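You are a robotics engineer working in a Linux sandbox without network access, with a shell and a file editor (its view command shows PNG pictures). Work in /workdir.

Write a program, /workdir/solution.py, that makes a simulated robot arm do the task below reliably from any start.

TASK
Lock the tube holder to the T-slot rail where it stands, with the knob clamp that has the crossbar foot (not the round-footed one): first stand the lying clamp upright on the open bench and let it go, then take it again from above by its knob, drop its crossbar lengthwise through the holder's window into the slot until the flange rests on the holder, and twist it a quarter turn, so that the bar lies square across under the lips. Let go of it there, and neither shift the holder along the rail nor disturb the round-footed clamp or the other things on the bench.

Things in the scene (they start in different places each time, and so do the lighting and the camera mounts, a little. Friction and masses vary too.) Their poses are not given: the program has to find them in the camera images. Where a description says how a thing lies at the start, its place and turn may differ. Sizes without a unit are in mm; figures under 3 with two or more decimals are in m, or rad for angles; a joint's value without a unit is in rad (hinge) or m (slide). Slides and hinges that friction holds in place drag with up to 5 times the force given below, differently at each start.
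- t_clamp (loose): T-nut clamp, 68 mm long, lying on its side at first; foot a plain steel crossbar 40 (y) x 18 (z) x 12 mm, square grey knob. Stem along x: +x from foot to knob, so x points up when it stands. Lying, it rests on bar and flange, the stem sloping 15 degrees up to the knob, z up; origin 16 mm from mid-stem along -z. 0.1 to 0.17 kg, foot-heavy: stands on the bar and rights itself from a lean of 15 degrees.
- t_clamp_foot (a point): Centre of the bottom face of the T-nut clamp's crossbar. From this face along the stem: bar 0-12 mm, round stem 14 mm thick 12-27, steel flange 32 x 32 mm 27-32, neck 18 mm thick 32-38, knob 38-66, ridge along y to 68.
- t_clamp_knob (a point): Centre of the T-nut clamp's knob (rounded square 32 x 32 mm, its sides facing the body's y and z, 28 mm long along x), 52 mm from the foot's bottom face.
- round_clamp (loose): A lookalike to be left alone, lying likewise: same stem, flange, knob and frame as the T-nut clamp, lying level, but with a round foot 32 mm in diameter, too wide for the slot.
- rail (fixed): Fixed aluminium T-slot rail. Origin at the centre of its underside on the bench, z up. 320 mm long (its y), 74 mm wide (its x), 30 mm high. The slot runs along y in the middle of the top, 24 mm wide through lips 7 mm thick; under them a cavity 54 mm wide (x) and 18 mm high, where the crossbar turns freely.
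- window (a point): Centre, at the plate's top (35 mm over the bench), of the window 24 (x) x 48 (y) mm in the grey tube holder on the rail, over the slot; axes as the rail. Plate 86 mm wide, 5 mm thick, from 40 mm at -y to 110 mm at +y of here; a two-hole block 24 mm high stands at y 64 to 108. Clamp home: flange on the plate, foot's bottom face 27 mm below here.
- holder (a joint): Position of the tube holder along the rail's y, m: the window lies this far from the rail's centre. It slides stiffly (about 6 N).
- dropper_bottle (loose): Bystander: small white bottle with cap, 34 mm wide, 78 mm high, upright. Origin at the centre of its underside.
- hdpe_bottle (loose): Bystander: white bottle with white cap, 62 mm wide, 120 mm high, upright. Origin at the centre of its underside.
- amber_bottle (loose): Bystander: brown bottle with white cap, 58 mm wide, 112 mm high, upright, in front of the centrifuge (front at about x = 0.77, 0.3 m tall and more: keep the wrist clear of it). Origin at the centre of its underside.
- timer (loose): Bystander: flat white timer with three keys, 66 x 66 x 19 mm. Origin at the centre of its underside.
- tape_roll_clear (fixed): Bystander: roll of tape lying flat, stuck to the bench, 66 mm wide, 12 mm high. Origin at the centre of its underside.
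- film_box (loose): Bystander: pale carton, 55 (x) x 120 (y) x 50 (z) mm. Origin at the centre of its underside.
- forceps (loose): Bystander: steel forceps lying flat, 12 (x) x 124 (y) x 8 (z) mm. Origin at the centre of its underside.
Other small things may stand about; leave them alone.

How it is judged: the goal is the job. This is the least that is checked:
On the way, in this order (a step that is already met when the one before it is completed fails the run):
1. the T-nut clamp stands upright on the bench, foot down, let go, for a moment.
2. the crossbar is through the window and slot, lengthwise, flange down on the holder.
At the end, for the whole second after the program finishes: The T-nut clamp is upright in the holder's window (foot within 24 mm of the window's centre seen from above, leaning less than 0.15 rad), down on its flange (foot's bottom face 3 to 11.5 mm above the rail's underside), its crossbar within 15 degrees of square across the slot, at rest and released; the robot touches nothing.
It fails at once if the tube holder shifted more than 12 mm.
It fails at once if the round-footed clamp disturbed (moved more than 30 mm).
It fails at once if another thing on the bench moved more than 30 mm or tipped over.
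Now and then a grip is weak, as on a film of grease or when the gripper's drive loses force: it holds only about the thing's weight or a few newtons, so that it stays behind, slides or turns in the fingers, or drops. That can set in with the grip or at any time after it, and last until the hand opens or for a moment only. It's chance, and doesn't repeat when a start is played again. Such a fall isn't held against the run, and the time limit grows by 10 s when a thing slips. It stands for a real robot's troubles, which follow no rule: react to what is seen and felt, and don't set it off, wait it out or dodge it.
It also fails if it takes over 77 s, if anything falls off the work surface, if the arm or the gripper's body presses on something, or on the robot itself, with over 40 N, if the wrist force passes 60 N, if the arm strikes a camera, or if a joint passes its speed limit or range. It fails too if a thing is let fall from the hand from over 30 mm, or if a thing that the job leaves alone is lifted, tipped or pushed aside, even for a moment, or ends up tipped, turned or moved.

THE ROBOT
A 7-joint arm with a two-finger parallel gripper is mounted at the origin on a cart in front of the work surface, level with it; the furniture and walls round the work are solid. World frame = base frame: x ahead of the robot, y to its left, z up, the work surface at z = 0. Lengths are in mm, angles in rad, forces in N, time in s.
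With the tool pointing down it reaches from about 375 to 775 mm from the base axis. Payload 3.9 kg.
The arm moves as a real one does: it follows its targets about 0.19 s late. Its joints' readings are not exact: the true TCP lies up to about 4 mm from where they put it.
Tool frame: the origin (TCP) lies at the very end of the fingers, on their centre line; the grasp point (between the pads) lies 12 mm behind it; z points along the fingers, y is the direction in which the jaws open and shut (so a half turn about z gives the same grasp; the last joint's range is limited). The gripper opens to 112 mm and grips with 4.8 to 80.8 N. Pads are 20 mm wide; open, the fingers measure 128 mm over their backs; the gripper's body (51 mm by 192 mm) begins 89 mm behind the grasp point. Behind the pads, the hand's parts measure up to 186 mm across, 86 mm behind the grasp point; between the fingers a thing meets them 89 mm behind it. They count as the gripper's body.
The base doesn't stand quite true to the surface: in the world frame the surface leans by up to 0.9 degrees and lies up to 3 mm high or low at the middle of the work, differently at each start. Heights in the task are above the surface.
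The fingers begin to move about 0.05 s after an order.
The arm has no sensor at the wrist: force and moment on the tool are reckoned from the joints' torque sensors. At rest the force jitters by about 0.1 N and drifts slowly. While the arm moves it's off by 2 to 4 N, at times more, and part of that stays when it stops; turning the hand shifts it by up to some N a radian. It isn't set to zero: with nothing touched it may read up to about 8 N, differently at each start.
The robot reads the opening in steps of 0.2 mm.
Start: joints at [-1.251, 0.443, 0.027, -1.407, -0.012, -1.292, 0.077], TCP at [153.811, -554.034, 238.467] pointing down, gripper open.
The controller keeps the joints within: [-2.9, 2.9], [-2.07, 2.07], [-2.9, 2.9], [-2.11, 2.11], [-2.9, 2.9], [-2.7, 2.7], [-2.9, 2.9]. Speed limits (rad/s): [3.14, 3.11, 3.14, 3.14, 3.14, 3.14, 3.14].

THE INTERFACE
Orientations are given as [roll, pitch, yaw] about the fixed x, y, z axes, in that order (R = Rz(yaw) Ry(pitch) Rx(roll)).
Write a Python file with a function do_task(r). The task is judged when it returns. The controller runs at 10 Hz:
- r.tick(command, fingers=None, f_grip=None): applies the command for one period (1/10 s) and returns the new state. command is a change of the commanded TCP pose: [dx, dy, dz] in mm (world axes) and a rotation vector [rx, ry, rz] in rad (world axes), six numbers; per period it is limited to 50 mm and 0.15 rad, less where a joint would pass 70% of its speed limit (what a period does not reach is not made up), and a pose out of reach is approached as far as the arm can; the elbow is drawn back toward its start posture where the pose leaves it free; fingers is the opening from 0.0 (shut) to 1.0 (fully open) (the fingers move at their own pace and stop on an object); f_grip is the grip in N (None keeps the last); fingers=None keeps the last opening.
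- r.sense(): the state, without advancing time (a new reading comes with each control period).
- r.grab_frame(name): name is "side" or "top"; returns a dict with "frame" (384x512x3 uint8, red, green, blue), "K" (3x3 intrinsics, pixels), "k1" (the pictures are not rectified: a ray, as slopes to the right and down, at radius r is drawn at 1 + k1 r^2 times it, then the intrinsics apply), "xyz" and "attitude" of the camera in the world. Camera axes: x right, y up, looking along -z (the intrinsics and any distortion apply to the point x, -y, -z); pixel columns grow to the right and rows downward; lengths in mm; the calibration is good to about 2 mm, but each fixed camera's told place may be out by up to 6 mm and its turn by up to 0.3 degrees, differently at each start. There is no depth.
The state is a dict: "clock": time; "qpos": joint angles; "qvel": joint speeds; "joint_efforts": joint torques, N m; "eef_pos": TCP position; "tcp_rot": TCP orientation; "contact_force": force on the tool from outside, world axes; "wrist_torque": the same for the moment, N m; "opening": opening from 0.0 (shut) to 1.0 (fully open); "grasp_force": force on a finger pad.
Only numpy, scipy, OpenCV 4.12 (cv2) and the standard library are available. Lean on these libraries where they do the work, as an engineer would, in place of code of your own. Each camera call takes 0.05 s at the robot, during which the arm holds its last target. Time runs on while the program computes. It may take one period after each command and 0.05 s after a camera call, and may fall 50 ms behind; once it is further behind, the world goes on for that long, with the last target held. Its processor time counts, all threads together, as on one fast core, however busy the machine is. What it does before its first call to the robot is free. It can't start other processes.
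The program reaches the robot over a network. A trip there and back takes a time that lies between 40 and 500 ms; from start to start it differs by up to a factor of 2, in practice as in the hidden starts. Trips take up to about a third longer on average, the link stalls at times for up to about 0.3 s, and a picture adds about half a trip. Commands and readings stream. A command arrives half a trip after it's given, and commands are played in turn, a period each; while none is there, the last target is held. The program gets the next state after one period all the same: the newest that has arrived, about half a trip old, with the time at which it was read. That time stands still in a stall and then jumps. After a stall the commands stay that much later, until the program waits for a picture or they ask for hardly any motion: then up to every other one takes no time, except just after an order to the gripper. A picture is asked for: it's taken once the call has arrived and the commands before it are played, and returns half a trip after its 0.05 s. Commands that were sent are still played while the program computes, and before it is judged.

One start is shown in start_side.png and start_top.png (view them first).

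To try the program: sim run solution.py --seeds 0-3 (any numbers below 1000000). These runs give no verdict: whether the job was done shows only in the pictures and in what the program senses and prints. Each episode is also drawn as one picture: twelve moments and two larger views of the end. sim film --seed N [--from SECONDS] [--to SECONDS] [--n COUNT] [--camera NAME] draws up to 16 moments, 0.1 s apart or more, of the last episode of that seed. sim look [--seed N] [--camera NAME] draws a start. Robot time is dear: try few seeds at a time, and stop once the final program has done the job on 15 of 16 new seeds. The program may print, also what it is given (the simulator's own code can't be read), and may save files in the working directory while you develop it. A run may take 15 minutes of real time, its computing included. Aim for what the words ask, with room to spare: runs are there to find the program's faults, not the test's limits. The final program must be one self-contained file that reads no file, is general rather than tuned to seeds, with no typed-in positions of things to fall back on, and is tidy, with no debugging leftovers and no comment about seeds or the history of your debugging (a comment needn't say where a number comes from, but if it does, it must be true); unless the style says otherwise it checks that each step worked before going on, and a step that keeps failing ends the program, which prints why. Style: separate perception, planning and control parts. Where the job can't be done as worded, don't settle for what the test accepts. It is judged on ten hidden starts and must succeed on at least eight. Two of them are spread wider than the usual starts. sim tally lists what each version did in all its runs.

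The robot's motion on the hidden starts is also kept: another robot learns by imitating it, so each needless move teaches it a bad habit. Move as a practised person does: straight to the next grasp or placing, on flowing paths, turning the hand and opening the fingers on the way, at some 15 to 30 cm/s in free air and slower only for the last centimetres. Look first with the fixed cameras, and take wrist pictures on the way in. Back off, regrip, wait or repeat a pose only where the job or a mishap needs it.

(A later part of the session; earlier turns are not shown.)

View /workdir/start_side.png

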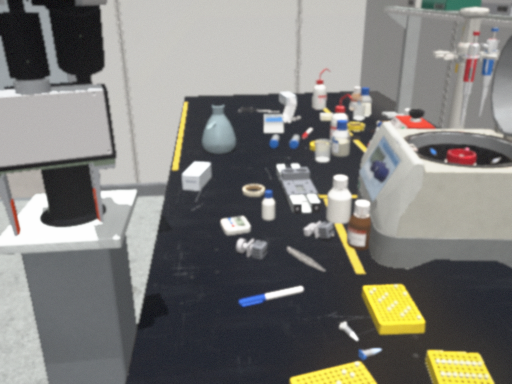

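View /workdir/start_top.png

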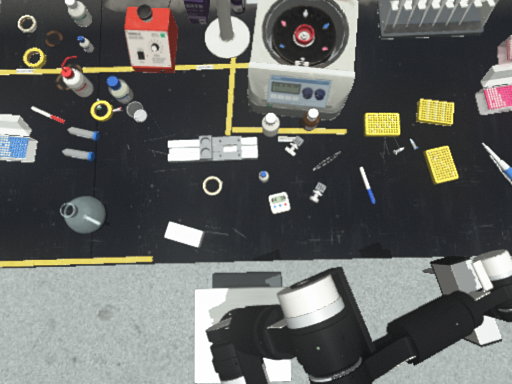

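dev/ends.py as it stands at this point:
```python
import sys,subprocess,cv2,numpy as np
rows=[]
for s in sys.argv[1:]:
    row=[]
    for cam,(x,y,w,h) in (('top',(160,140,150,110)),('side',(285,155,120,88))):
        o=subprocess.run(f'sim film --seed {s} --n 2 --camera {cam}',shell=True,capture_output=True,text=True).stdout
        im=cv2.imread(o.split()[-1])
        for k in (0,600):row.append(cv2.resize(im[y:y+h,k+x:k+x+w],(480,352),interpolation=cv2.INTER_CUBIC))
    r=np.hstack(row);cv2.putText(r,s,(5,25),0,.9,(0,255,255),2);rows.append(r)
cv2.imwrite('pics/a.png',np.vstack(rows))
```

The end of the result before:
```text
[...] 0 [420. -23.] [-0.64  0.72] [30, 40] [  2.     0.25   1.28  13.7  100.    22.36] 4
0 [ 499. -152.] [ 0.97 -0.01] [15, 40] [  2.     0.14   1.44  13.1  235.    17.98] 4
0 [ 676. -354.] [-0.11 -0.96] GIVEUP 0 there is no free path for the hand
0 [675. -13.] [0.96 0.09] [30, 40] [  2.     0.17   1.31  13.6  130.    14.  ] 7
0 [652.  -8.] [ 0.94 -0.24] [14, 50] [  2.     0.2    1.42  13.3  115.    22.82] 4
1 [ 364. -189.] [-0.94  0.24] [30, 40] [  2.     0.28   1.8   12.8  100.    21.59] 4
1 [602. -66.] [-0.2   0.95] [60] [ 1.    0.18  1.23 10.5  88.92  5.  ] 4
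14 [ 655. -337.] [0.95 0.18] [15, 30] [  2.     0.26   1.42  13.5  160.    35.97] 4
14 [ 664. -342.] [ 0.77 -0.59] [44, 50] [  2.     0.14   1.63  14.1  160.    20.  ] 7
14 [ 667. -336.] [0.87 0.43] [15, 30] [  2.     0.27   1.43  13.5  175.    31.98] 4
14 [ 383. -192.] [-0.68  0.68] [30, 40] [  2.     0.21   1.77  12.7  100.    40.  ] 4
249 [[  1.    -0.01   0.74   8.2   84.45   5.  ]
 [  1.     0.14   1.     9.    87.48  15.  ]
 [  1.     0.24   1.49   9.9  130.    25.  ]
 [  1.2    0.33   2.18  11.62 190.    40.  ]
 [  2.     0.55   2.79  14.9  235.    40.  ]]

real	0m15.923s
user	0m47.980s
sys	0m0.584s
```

```bash
cd /workdir && export OPENBLAS_NUM_THREADS=1; sim run solution.py --seeds 205 | grep -v drawn;  sim run solution.py --seeds 300-302 | grep -v drawn; python3 dev/ends.py 205 300 301 302; sim tally | tail -1
```

View /workdir/pics/a.png

```text
seed 205: ran (27.07 s, 1.24 s of it while the program computed)
  peaks (forces smoothed over 0.04 s; joint_speed as a share of its limit): {'wrist_N': 19.64, 'joint_speed': 0.52}
  printed:
    The clamp is locked in the holder's window.
1 run
seed 300: ran (25.17 s, 1.22 s of it while the program computed)
  peaks (forces smoothed over 0.04 s; joint_speed as a share of its limit): {'wrist_N': 23.31, 'joint_speed': 0.38}
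  printed:
    The clamp is locked in the holder's window.
seed 301: ran (25.45 s, 1.36 s of it while the program computed)
  peaks (forces smoothed over 0.04 s; joint_speed as a share of its limit): {'wrist_N': 18.59, 'joint_speed': 0.44}
  printed:
    The clamp is locked in the holder's window.
seed 302: ran (22.82 s, 1.18 s of it while the program computed)
  peaks (forces smoothed over 0.04 s; joint_speed as a share of its limit): {'wrist_N': 18.06, 'joint_speed': 0.46}
  printed:
    The clamp is locked in the holder's window.
3 run
version 24, solution.py as it stands: 4 runs, on seeds 205,300-302; peak wrist force 23 N, highest fall 0 mm, largest shift of a thing to be left alone 0 mm
```

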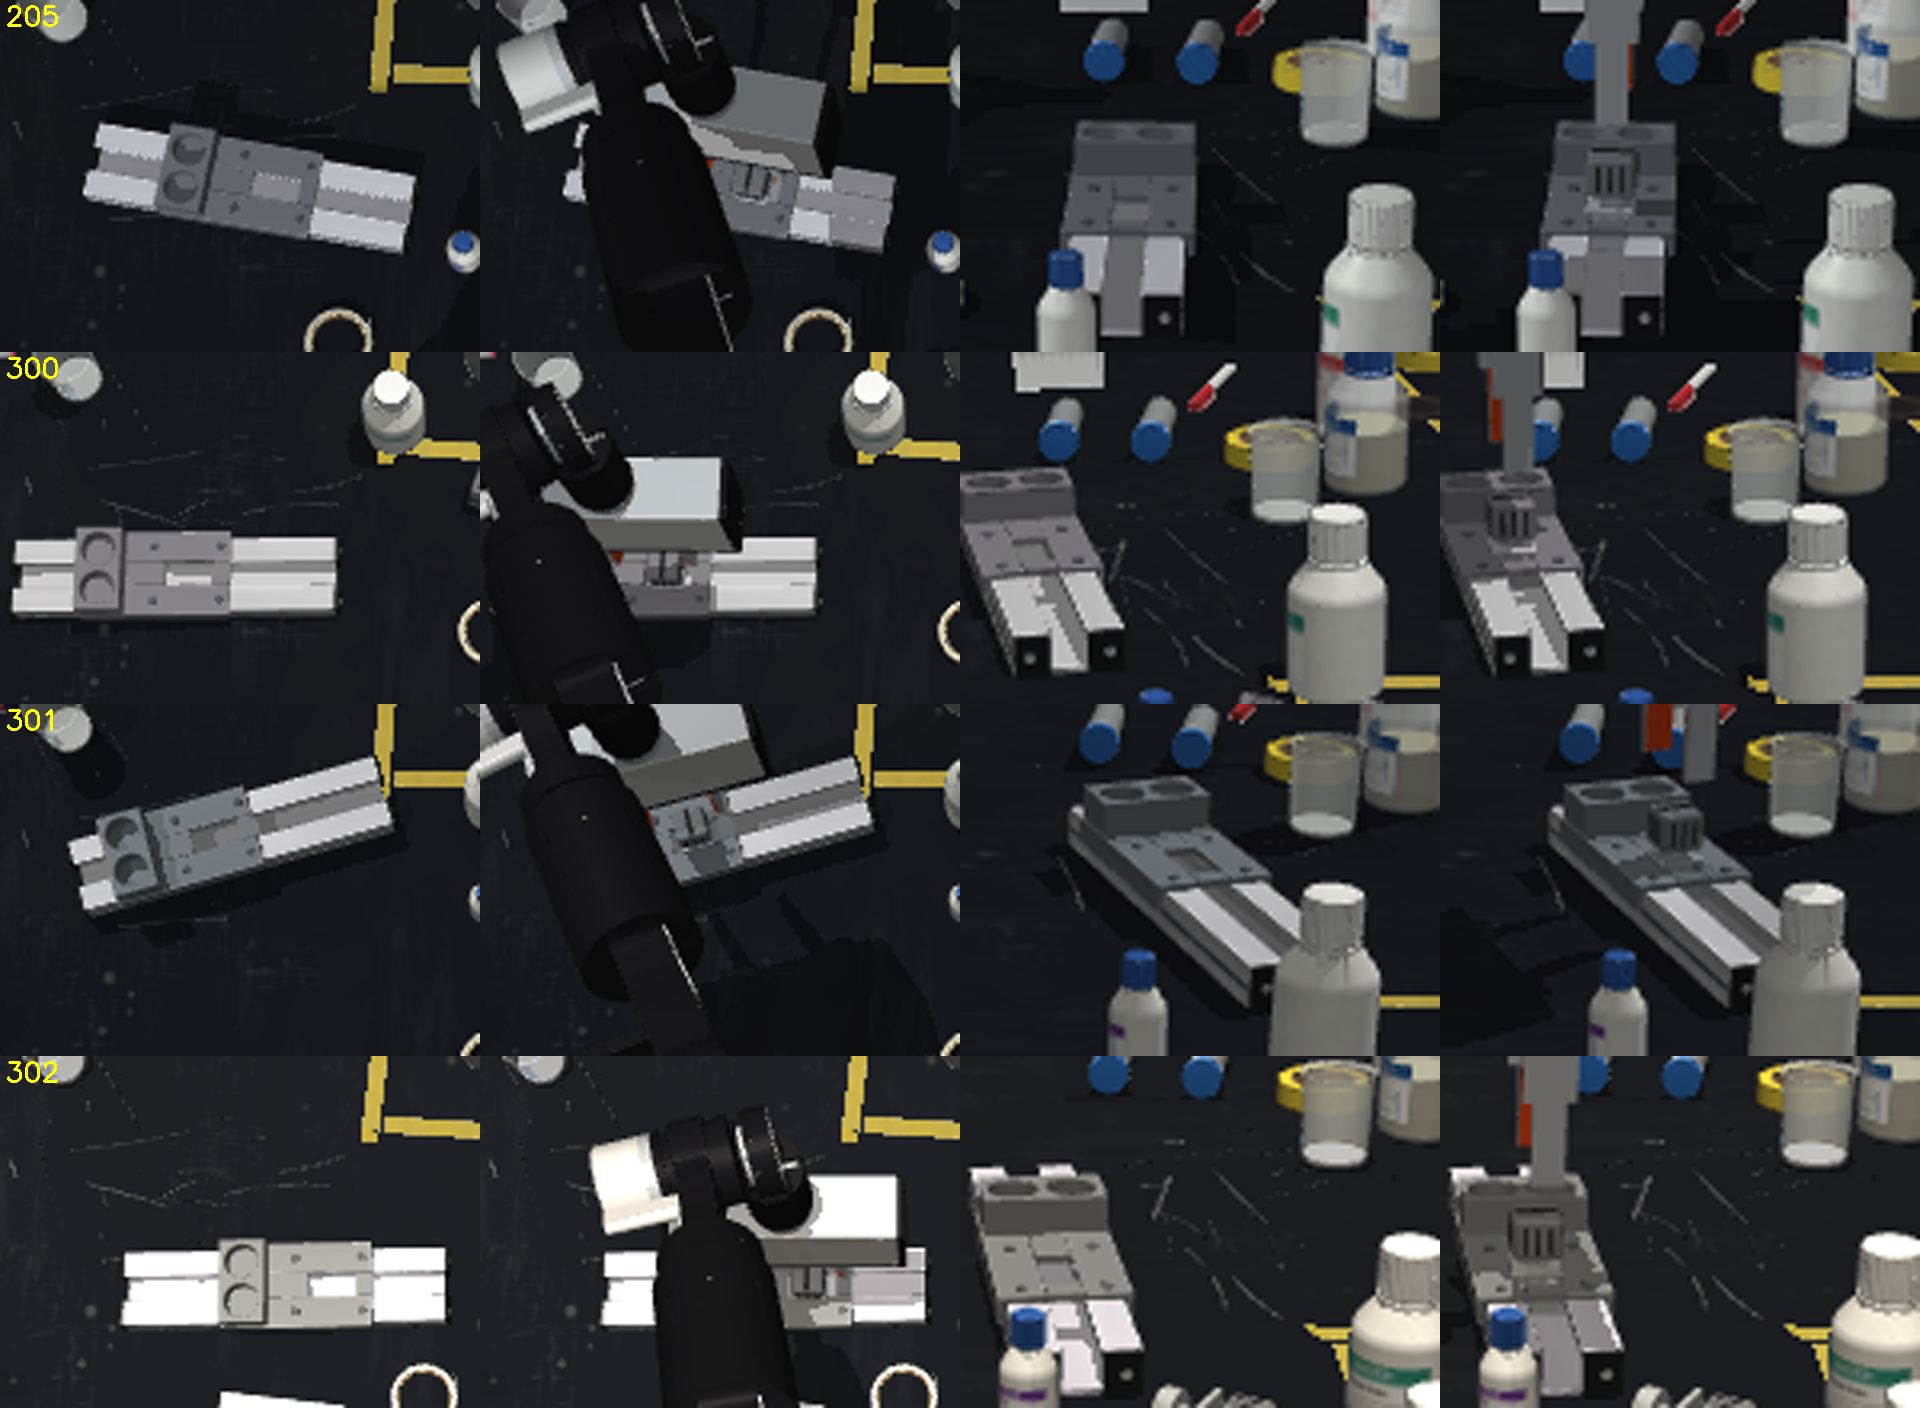

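```bash
cd /workdir && export OPENBLAS_NUM_THREADS=1; sim run solution.py --seeds 303-306 | grep -v drawn; python3 dev/ends.py 303 304 305 306; sim tally | tail -1
```

View /workdir/pics/a.png

```text
seed 303: ran (24.61 s, 1.15 s of it while the program computed)
  peaks (forces smoothed over 0.04 s; joint_speed as a share of its limit): {'wrist_N': 18.73, 'joint_speed': 0.37}
  printed:
    The clamp is locked in the holder's window.
seed 304: ran (23.72 s, 1.18 s of it while the program computed)
  peaks (forces smoothed over 0.04 s; joint_speed as a share of its limit): {'wrist_N': 16.93, 'joint_speed': 0.38}
  printed:
    The clamp is locked in the holder's window.
seed 305: ran (35.23 s, 2.14 s of it while the program computed)
  peaks (forces smoothed over 0.04 s; joint_speed as a share of its limit): {'wrist_N': 18.98, 'joint_speed': 0.42}
  printed:
    Checking again: the clamp slipped out of the fingers.
    The clamp is locked in the holder's window.
seed 306: ran (24.17 s, 1.23 s of it while the program computed)
  peaks (forces smoothed over 0.04 s; joint_speed as a share of its limit): {'wrist_N': 19.03, 'joint_speed': 0.38}
  printed:
    The clamp is locked in the holder's window.
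4 run
version 24, solution.py as it stands: 8 runs, on seeds 205,300-306; peak wrist force 23 N, highest fall 0 mm, largest shift of a thing to be left alone 0 mm
```

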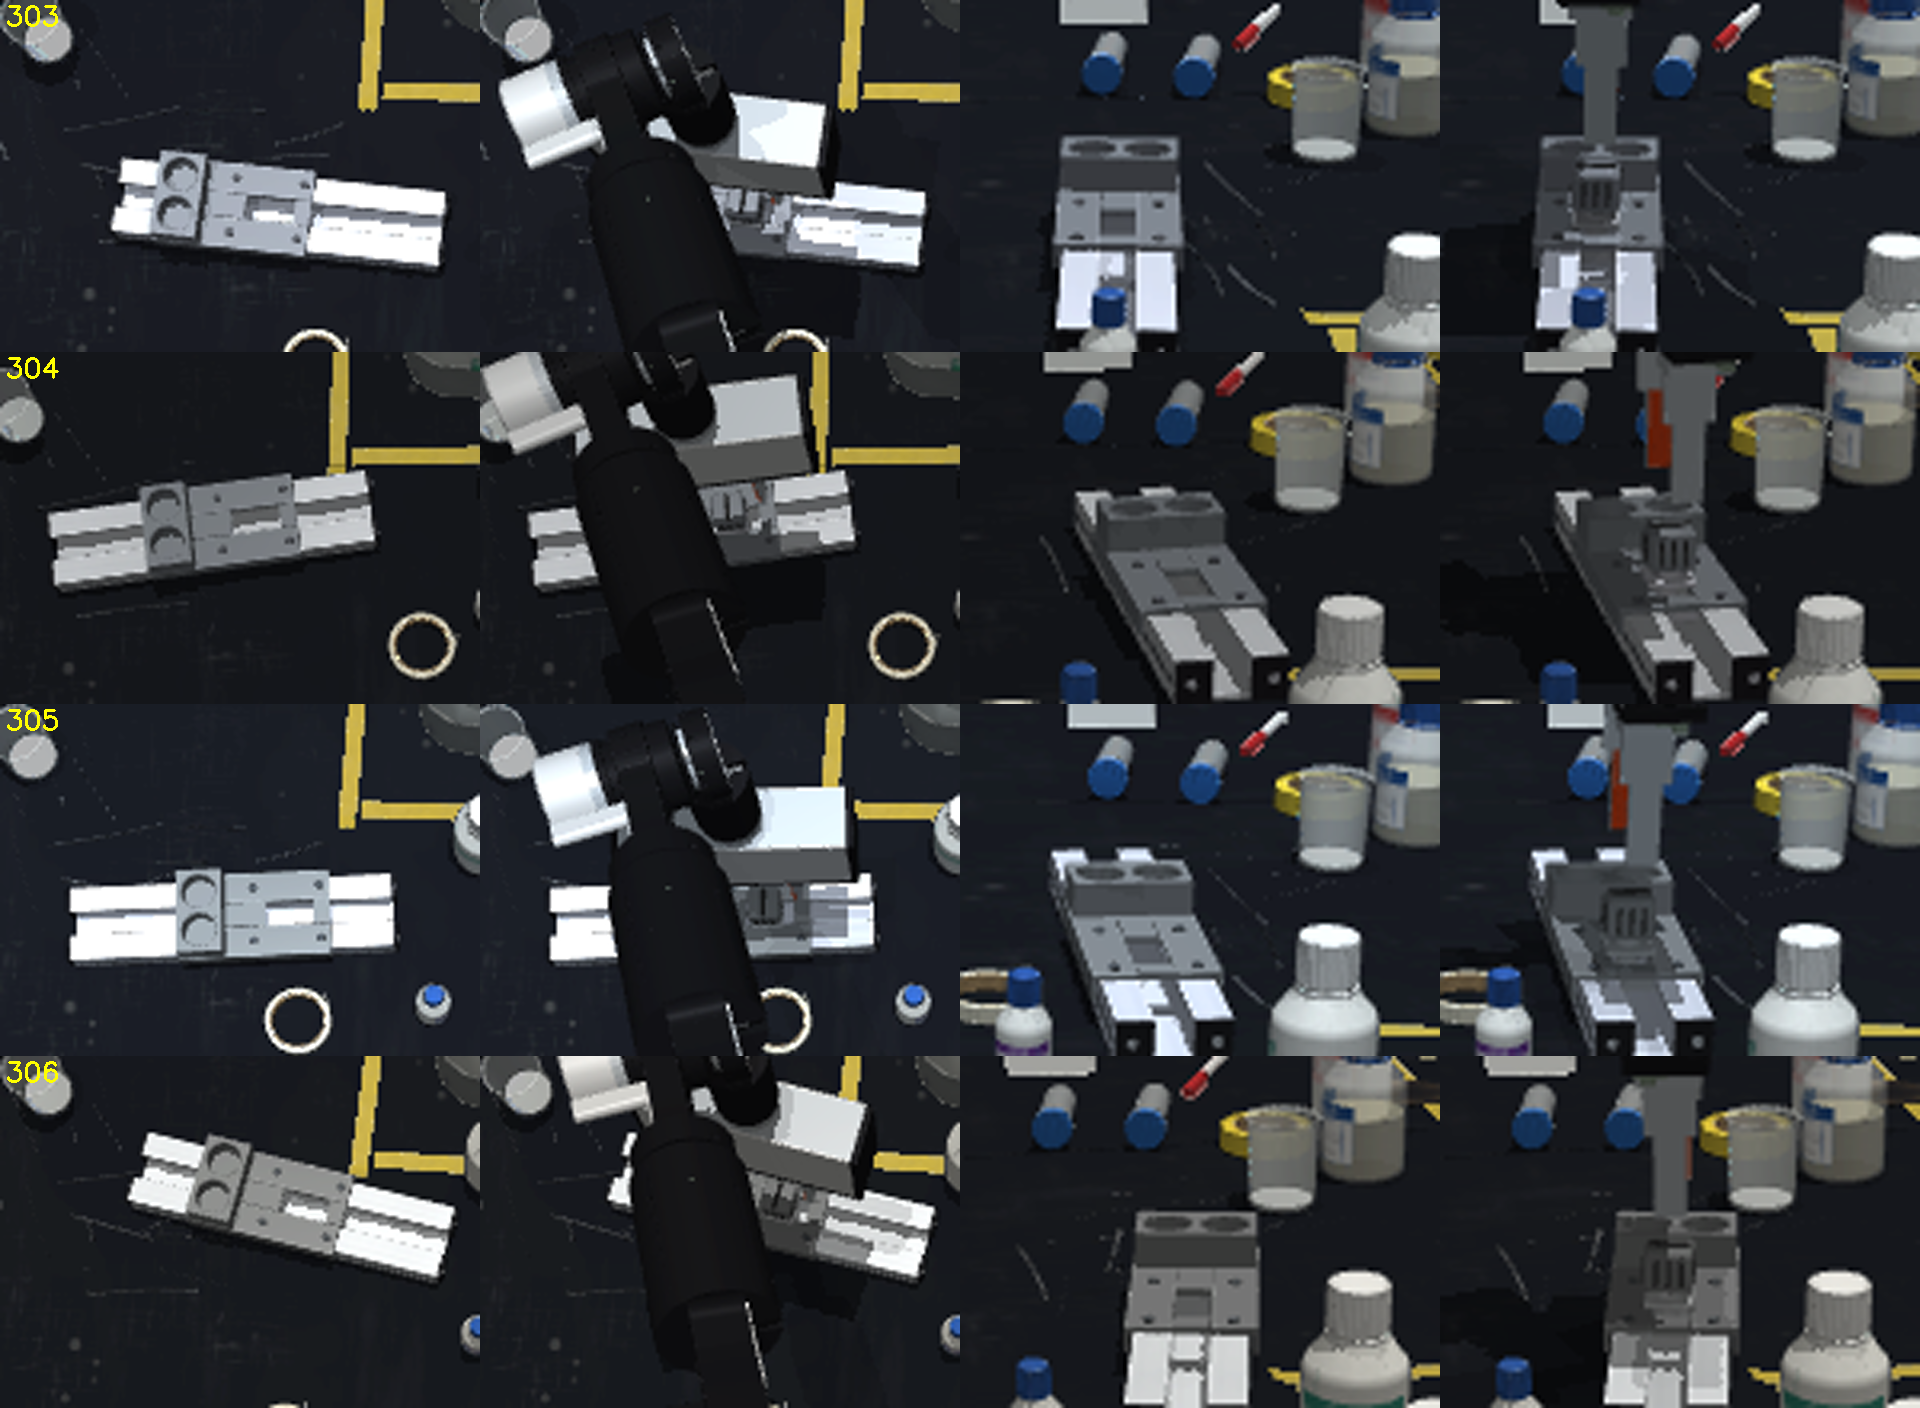

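```bash
cd /workdir && export OPENBLAS_NUM_THREADS=1; sim run solution.py --seeds 307-310 | grep -v drawn; python3 dev/ends.py 307 308 309 310; sim tally | tail -1; cp $(ls -t pics/film_*_305.png | head -1) pics/b.png
```

View /workdir/pics/a.png

View /workdir/pics/b.png

```text
seed 307: ran (25.17 s, 1.22 s of it while the program computed)
  peaks (forces smoothed over 0.04 s; joint_speed as a share of its limit): {'wrist_N': 19.63, 'joint_speed': 0.49}
  printed:
    The clamp is locked in the holder's window.
seed 308: ran (23.51 s, 1.19 s of it while the program computed)
  peaks (forces smoothed over 0.04 s; joint_speed as a share of its limit): {'wrist_N': 18.42, 'joint_speed': 0.44}
  printed:
    The clamp is locked in the holder's window.
seed 309: ran (24.26 s, 1.18 s of it while the program computed)
  peaks (forces smoothed over 0.04 s; joint_speed as a share of its limit): {'wrist_N': 18.44, 'joint_speed': 0.38}
  printed:
    The clamp is locked in the holder's window.
seed 310: ran (25.58 s, 1.23 s of it while the program computed)
  peaks (forces smoothed over 0.04 s; joint_speed as a share of its limit): {'wrist_N': 19.48, 'joint_speed': 0.38}
  printed:
    The clamp is locked in the holder's window.
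4 run
version 24, solution.py as it stands: 12 runs, on seeds 205,300-310; peak wrist force 23 N, highest fall 0 mm, largest shift of a thing to be left alone 0 mm
```

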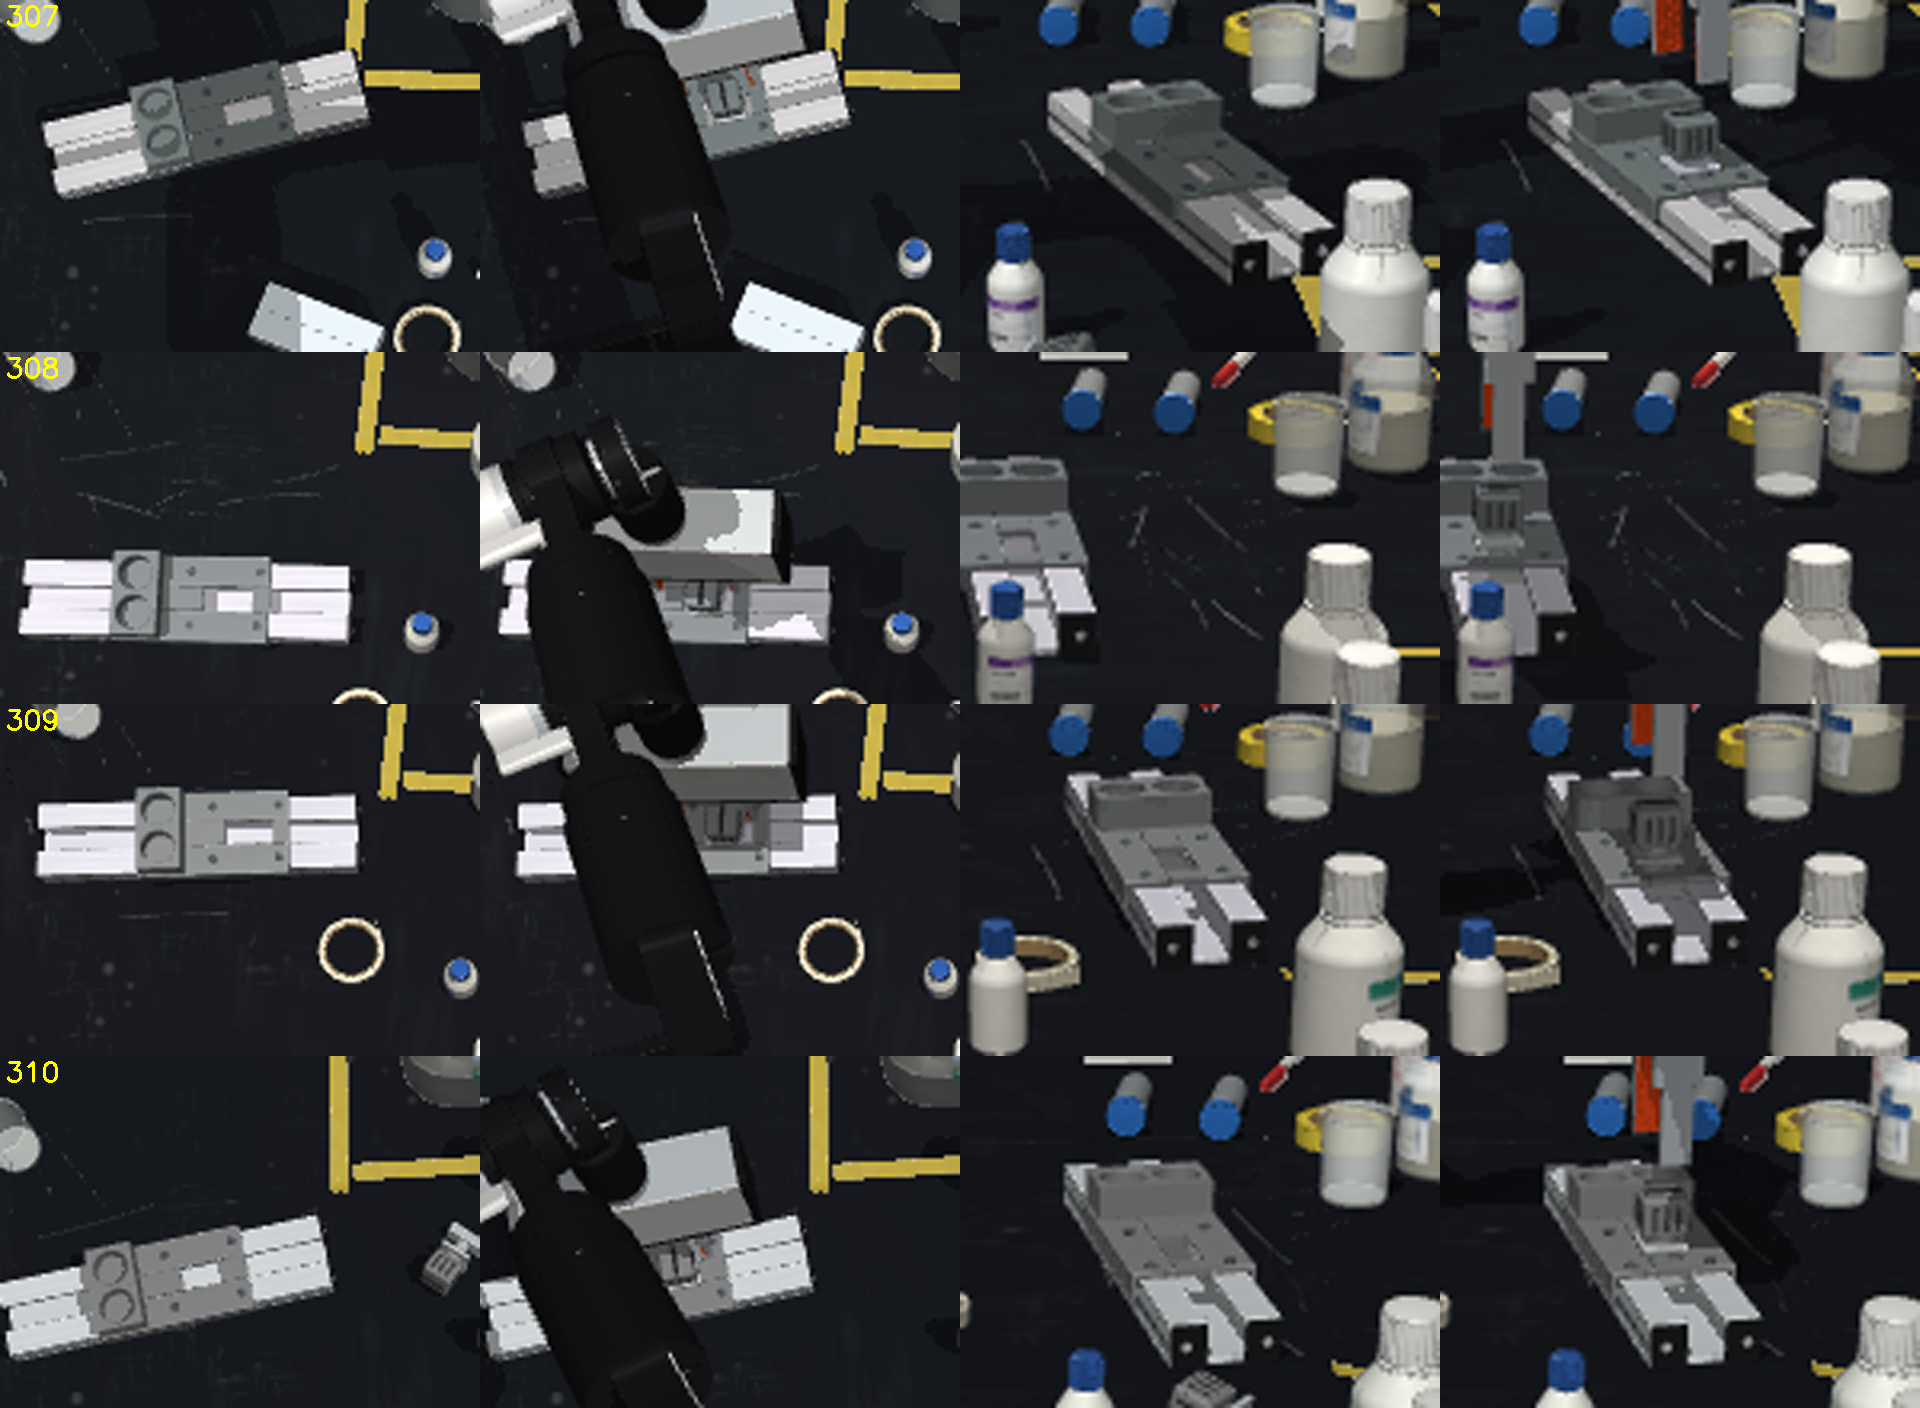

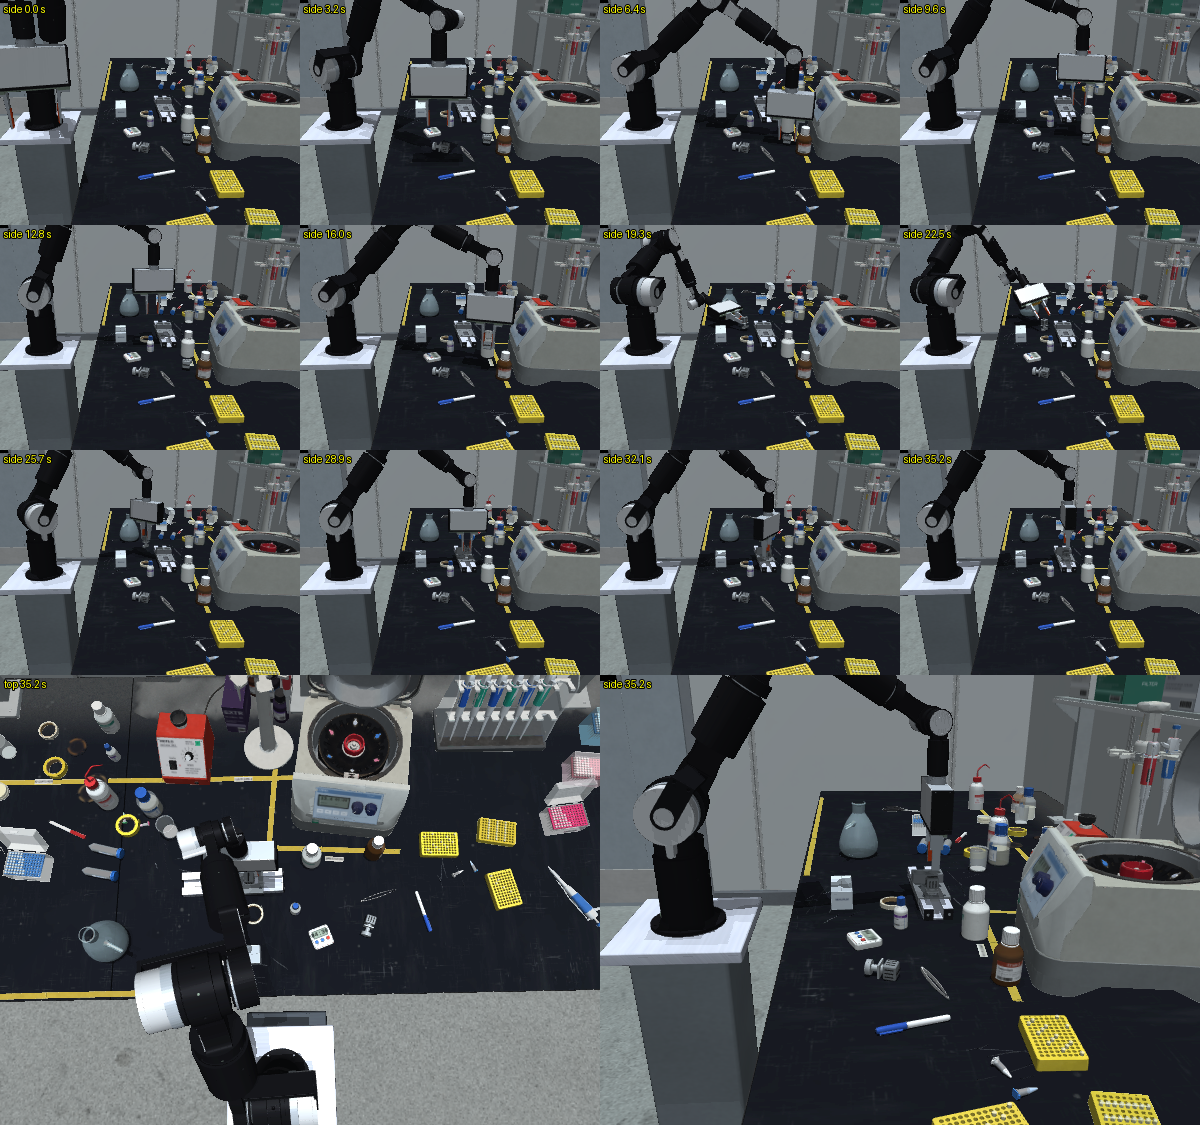

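```bash
cd /workdir && export OPENBLAS_NUM_THREADS=1; sim run solution.py --seeds 311-315 | grep -v drawn; python3 dev/ends.py 311 312 313 314 315; sim tally | tail -4
```

View /workdir/pics/a.png

```text
seed 311: ran (24.69 s, 1.18 s of it while the program computed)
  peaks (forces smoothed over 0.04 s; joint_speed as a share of its limit): {'wrist_N': 18.71, 'joint_speed': 0.37}
  printed:
    The clamp is locked in the holder's window.
seed 312: ran (25.35 s, 1.46 s of it while the program computed)
  peaks (forces smoothed over 0.04 s; joint_speed as a share of its limit): {'wrist_N': 23.63, 'joint_speed': 0.45}
  printed:
    The clamp is locked in the holder's window.
seed 313: ran (23.82 s, 1.16 s of it while the program computed)
  peaks (forces smoothed over 0.04 s; joint_speed as a share of its limit): {'wrist_N': 18.81, 'joint_speed': 0.42}
  printed:
    The clamp is locked in the holder's window.
seed 314: ran (23.92 s, 1.17 s of it while the program computed)
  peaks (forces smoothed over 0.04 s; joint_speed as a share of its limit): {'wrist_N': 17.44, 'joint_speed': 0.49}
  printed:
    The clamp is locked in the holder's window.
seed 315: ran (23.59 s, 1.15 s of it while the program computed)
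  peaks (forces smoothed over 0.04 s; joint_speed as a share of its limit): {'wrist_N': 19.24, 'joint_speed': 0.38}
  printed:
    The clamp is locked in the holder's window.
5 run
version 21, dev/try.py: 3 runs, on seeds 106-108; peak wrist force 19 N, highest fall 0 mm, largest shift of a thing to be left alone 0 mm
version 22, solution.py: 8 runs, on seeds 200-207; peak wrist force 21 N, highest fall 0 mm, largest shift of a thing to be left alone 20 mm
version 23, dev/try.py: 1 runs, on seeds 205; peak wrist force 20 N, highest fall 0 mm, largest shift of a thing to be left alone 0 mm
version 24, solution.py as it stands: 17 runs, on seeds 205,300-315; peak wrist force 24 N, highest fall 0 mm, largest shift of a thing to be left alone 0 mm
```

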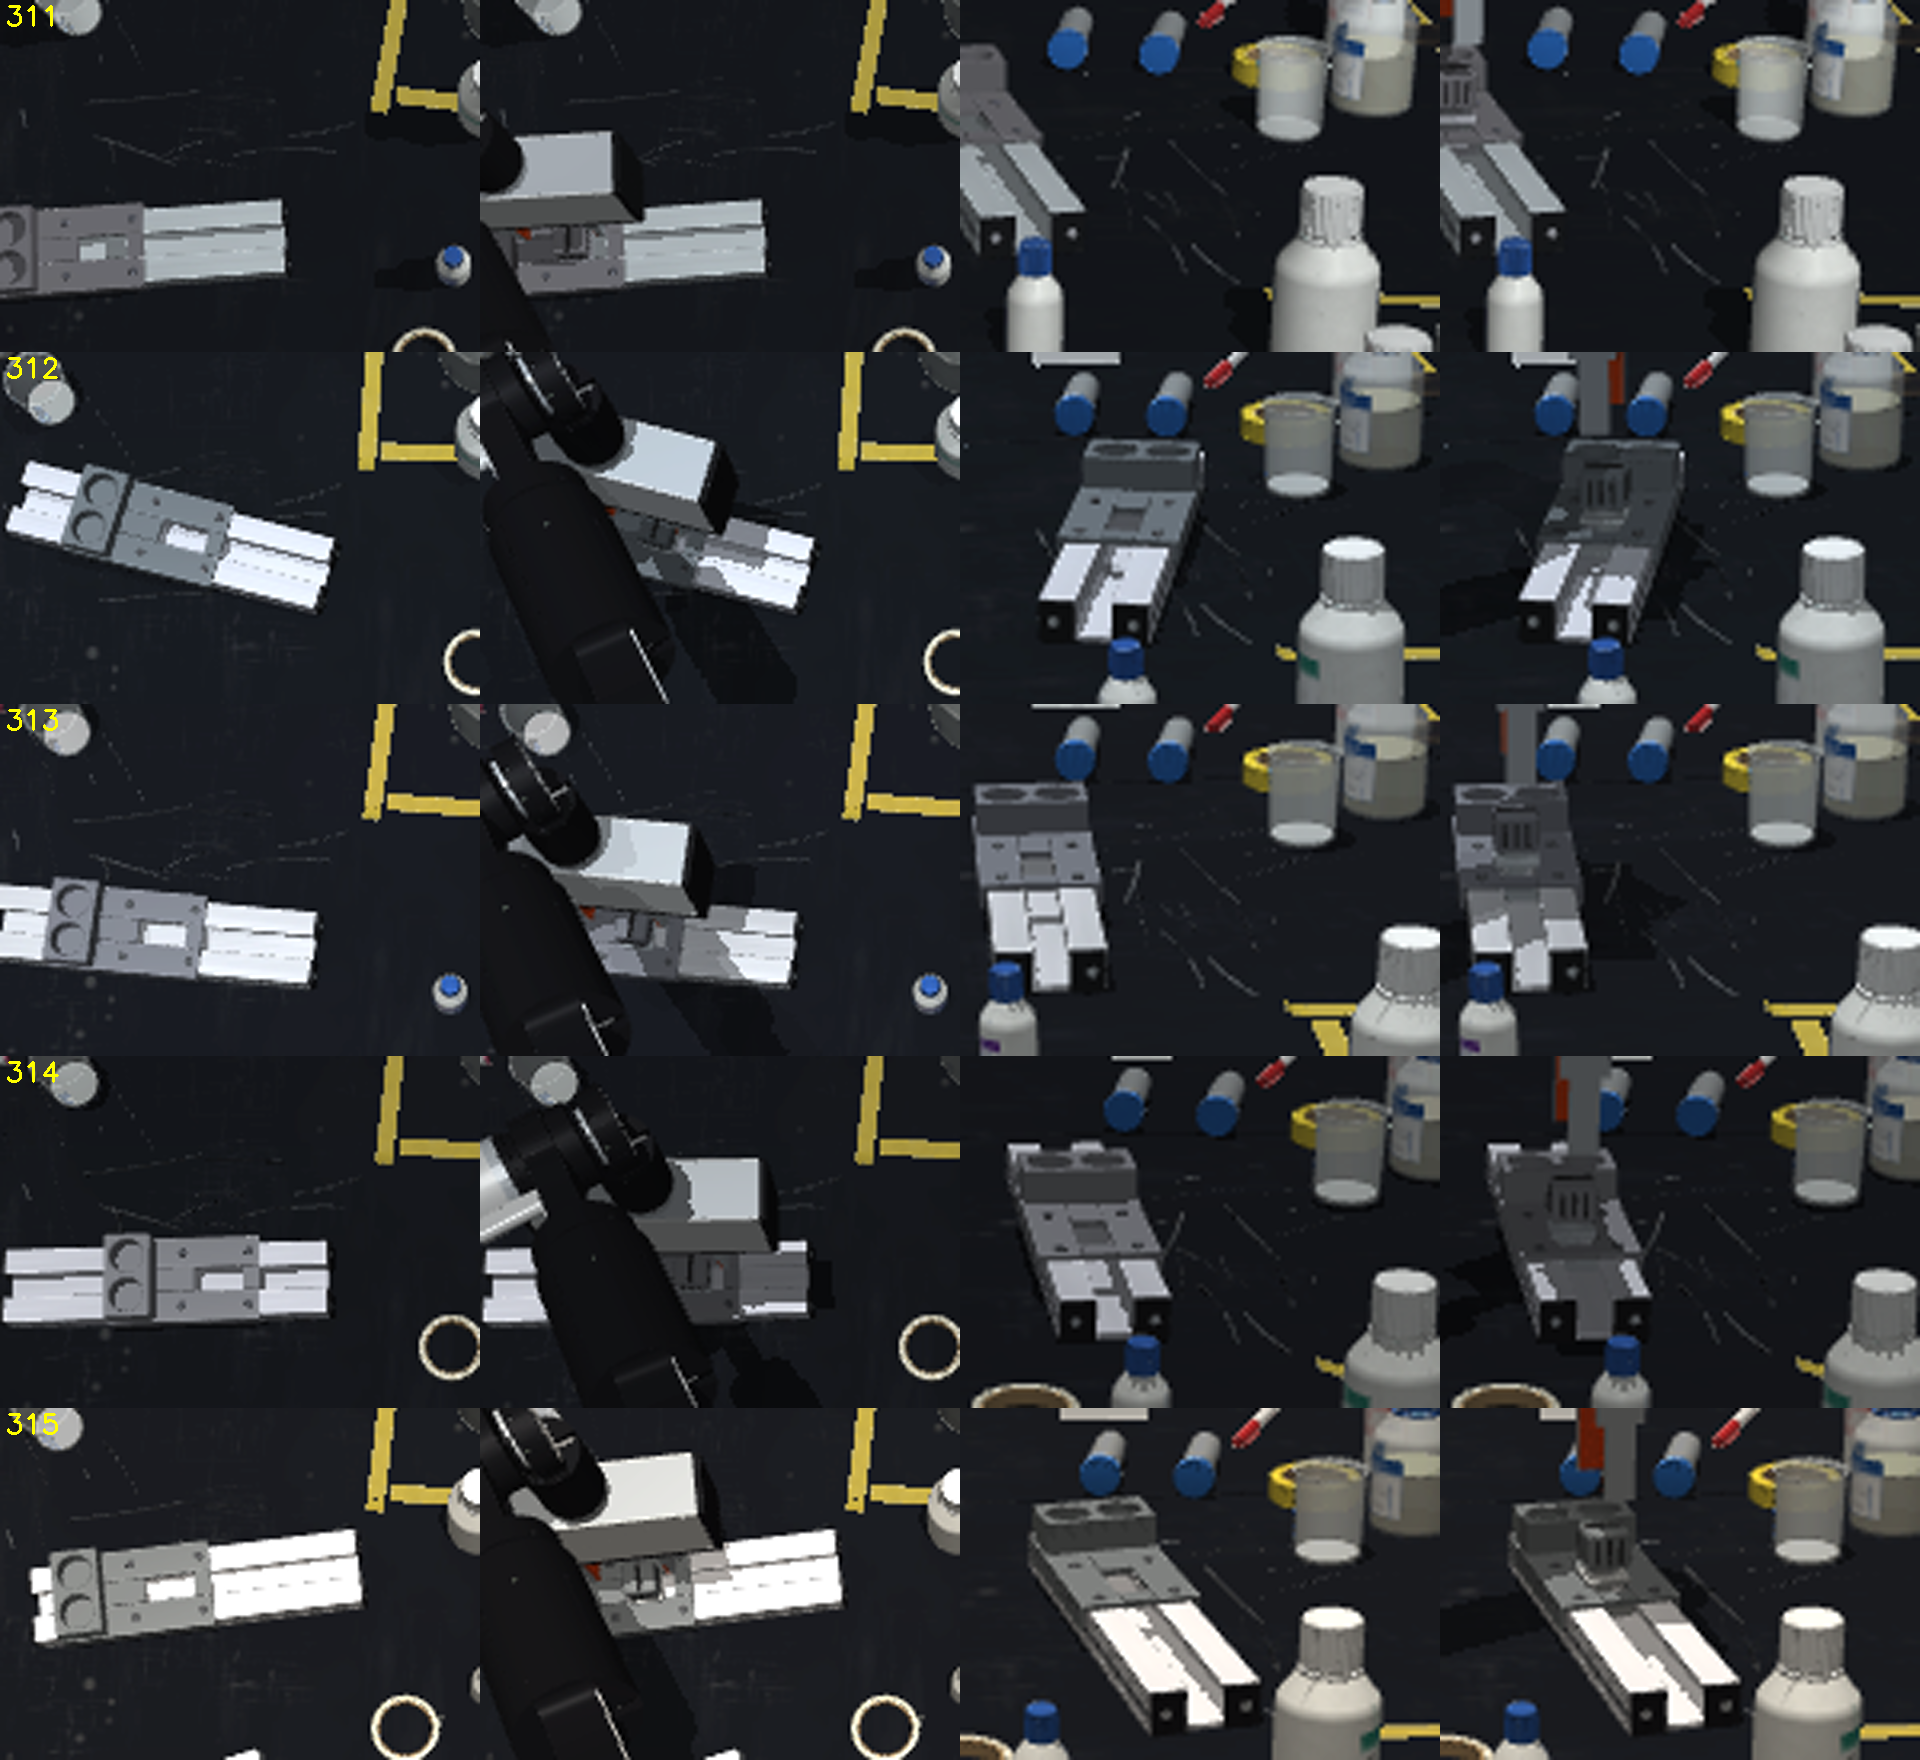

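```bash
cd /workdir && grep -niE "seed|debug|todo|open\(|pickle|imwrite|imread" solution.py; grep -nE "^(import|from)|print\(" solution.py; sim tally | tail -1
```

```text
12:from dataclasses import dataclass
13:from functools import lru_cache
14:from itertools import permutations, product
16:import cv2
17:import numpy as np
18:from scipy import ndimage
19:from scipy.optimize import least_squares
20:from scipy.spatial.transform import Rotation
1498:                print(f"Checking again: {failure}.")
1609:            print("The crossbar met the window's rim; moving away from it.")
1658:        print("The clamp is locked in the holder's window.")
1660:        print(f"Stopped: {reason}.")
version 24, solution.py as it stands: 17 runs, on seeds 205,300-315; peak wrist force 24 N, highest fall 0 mm, largest shift of a thing to be left alone 0 mm
```

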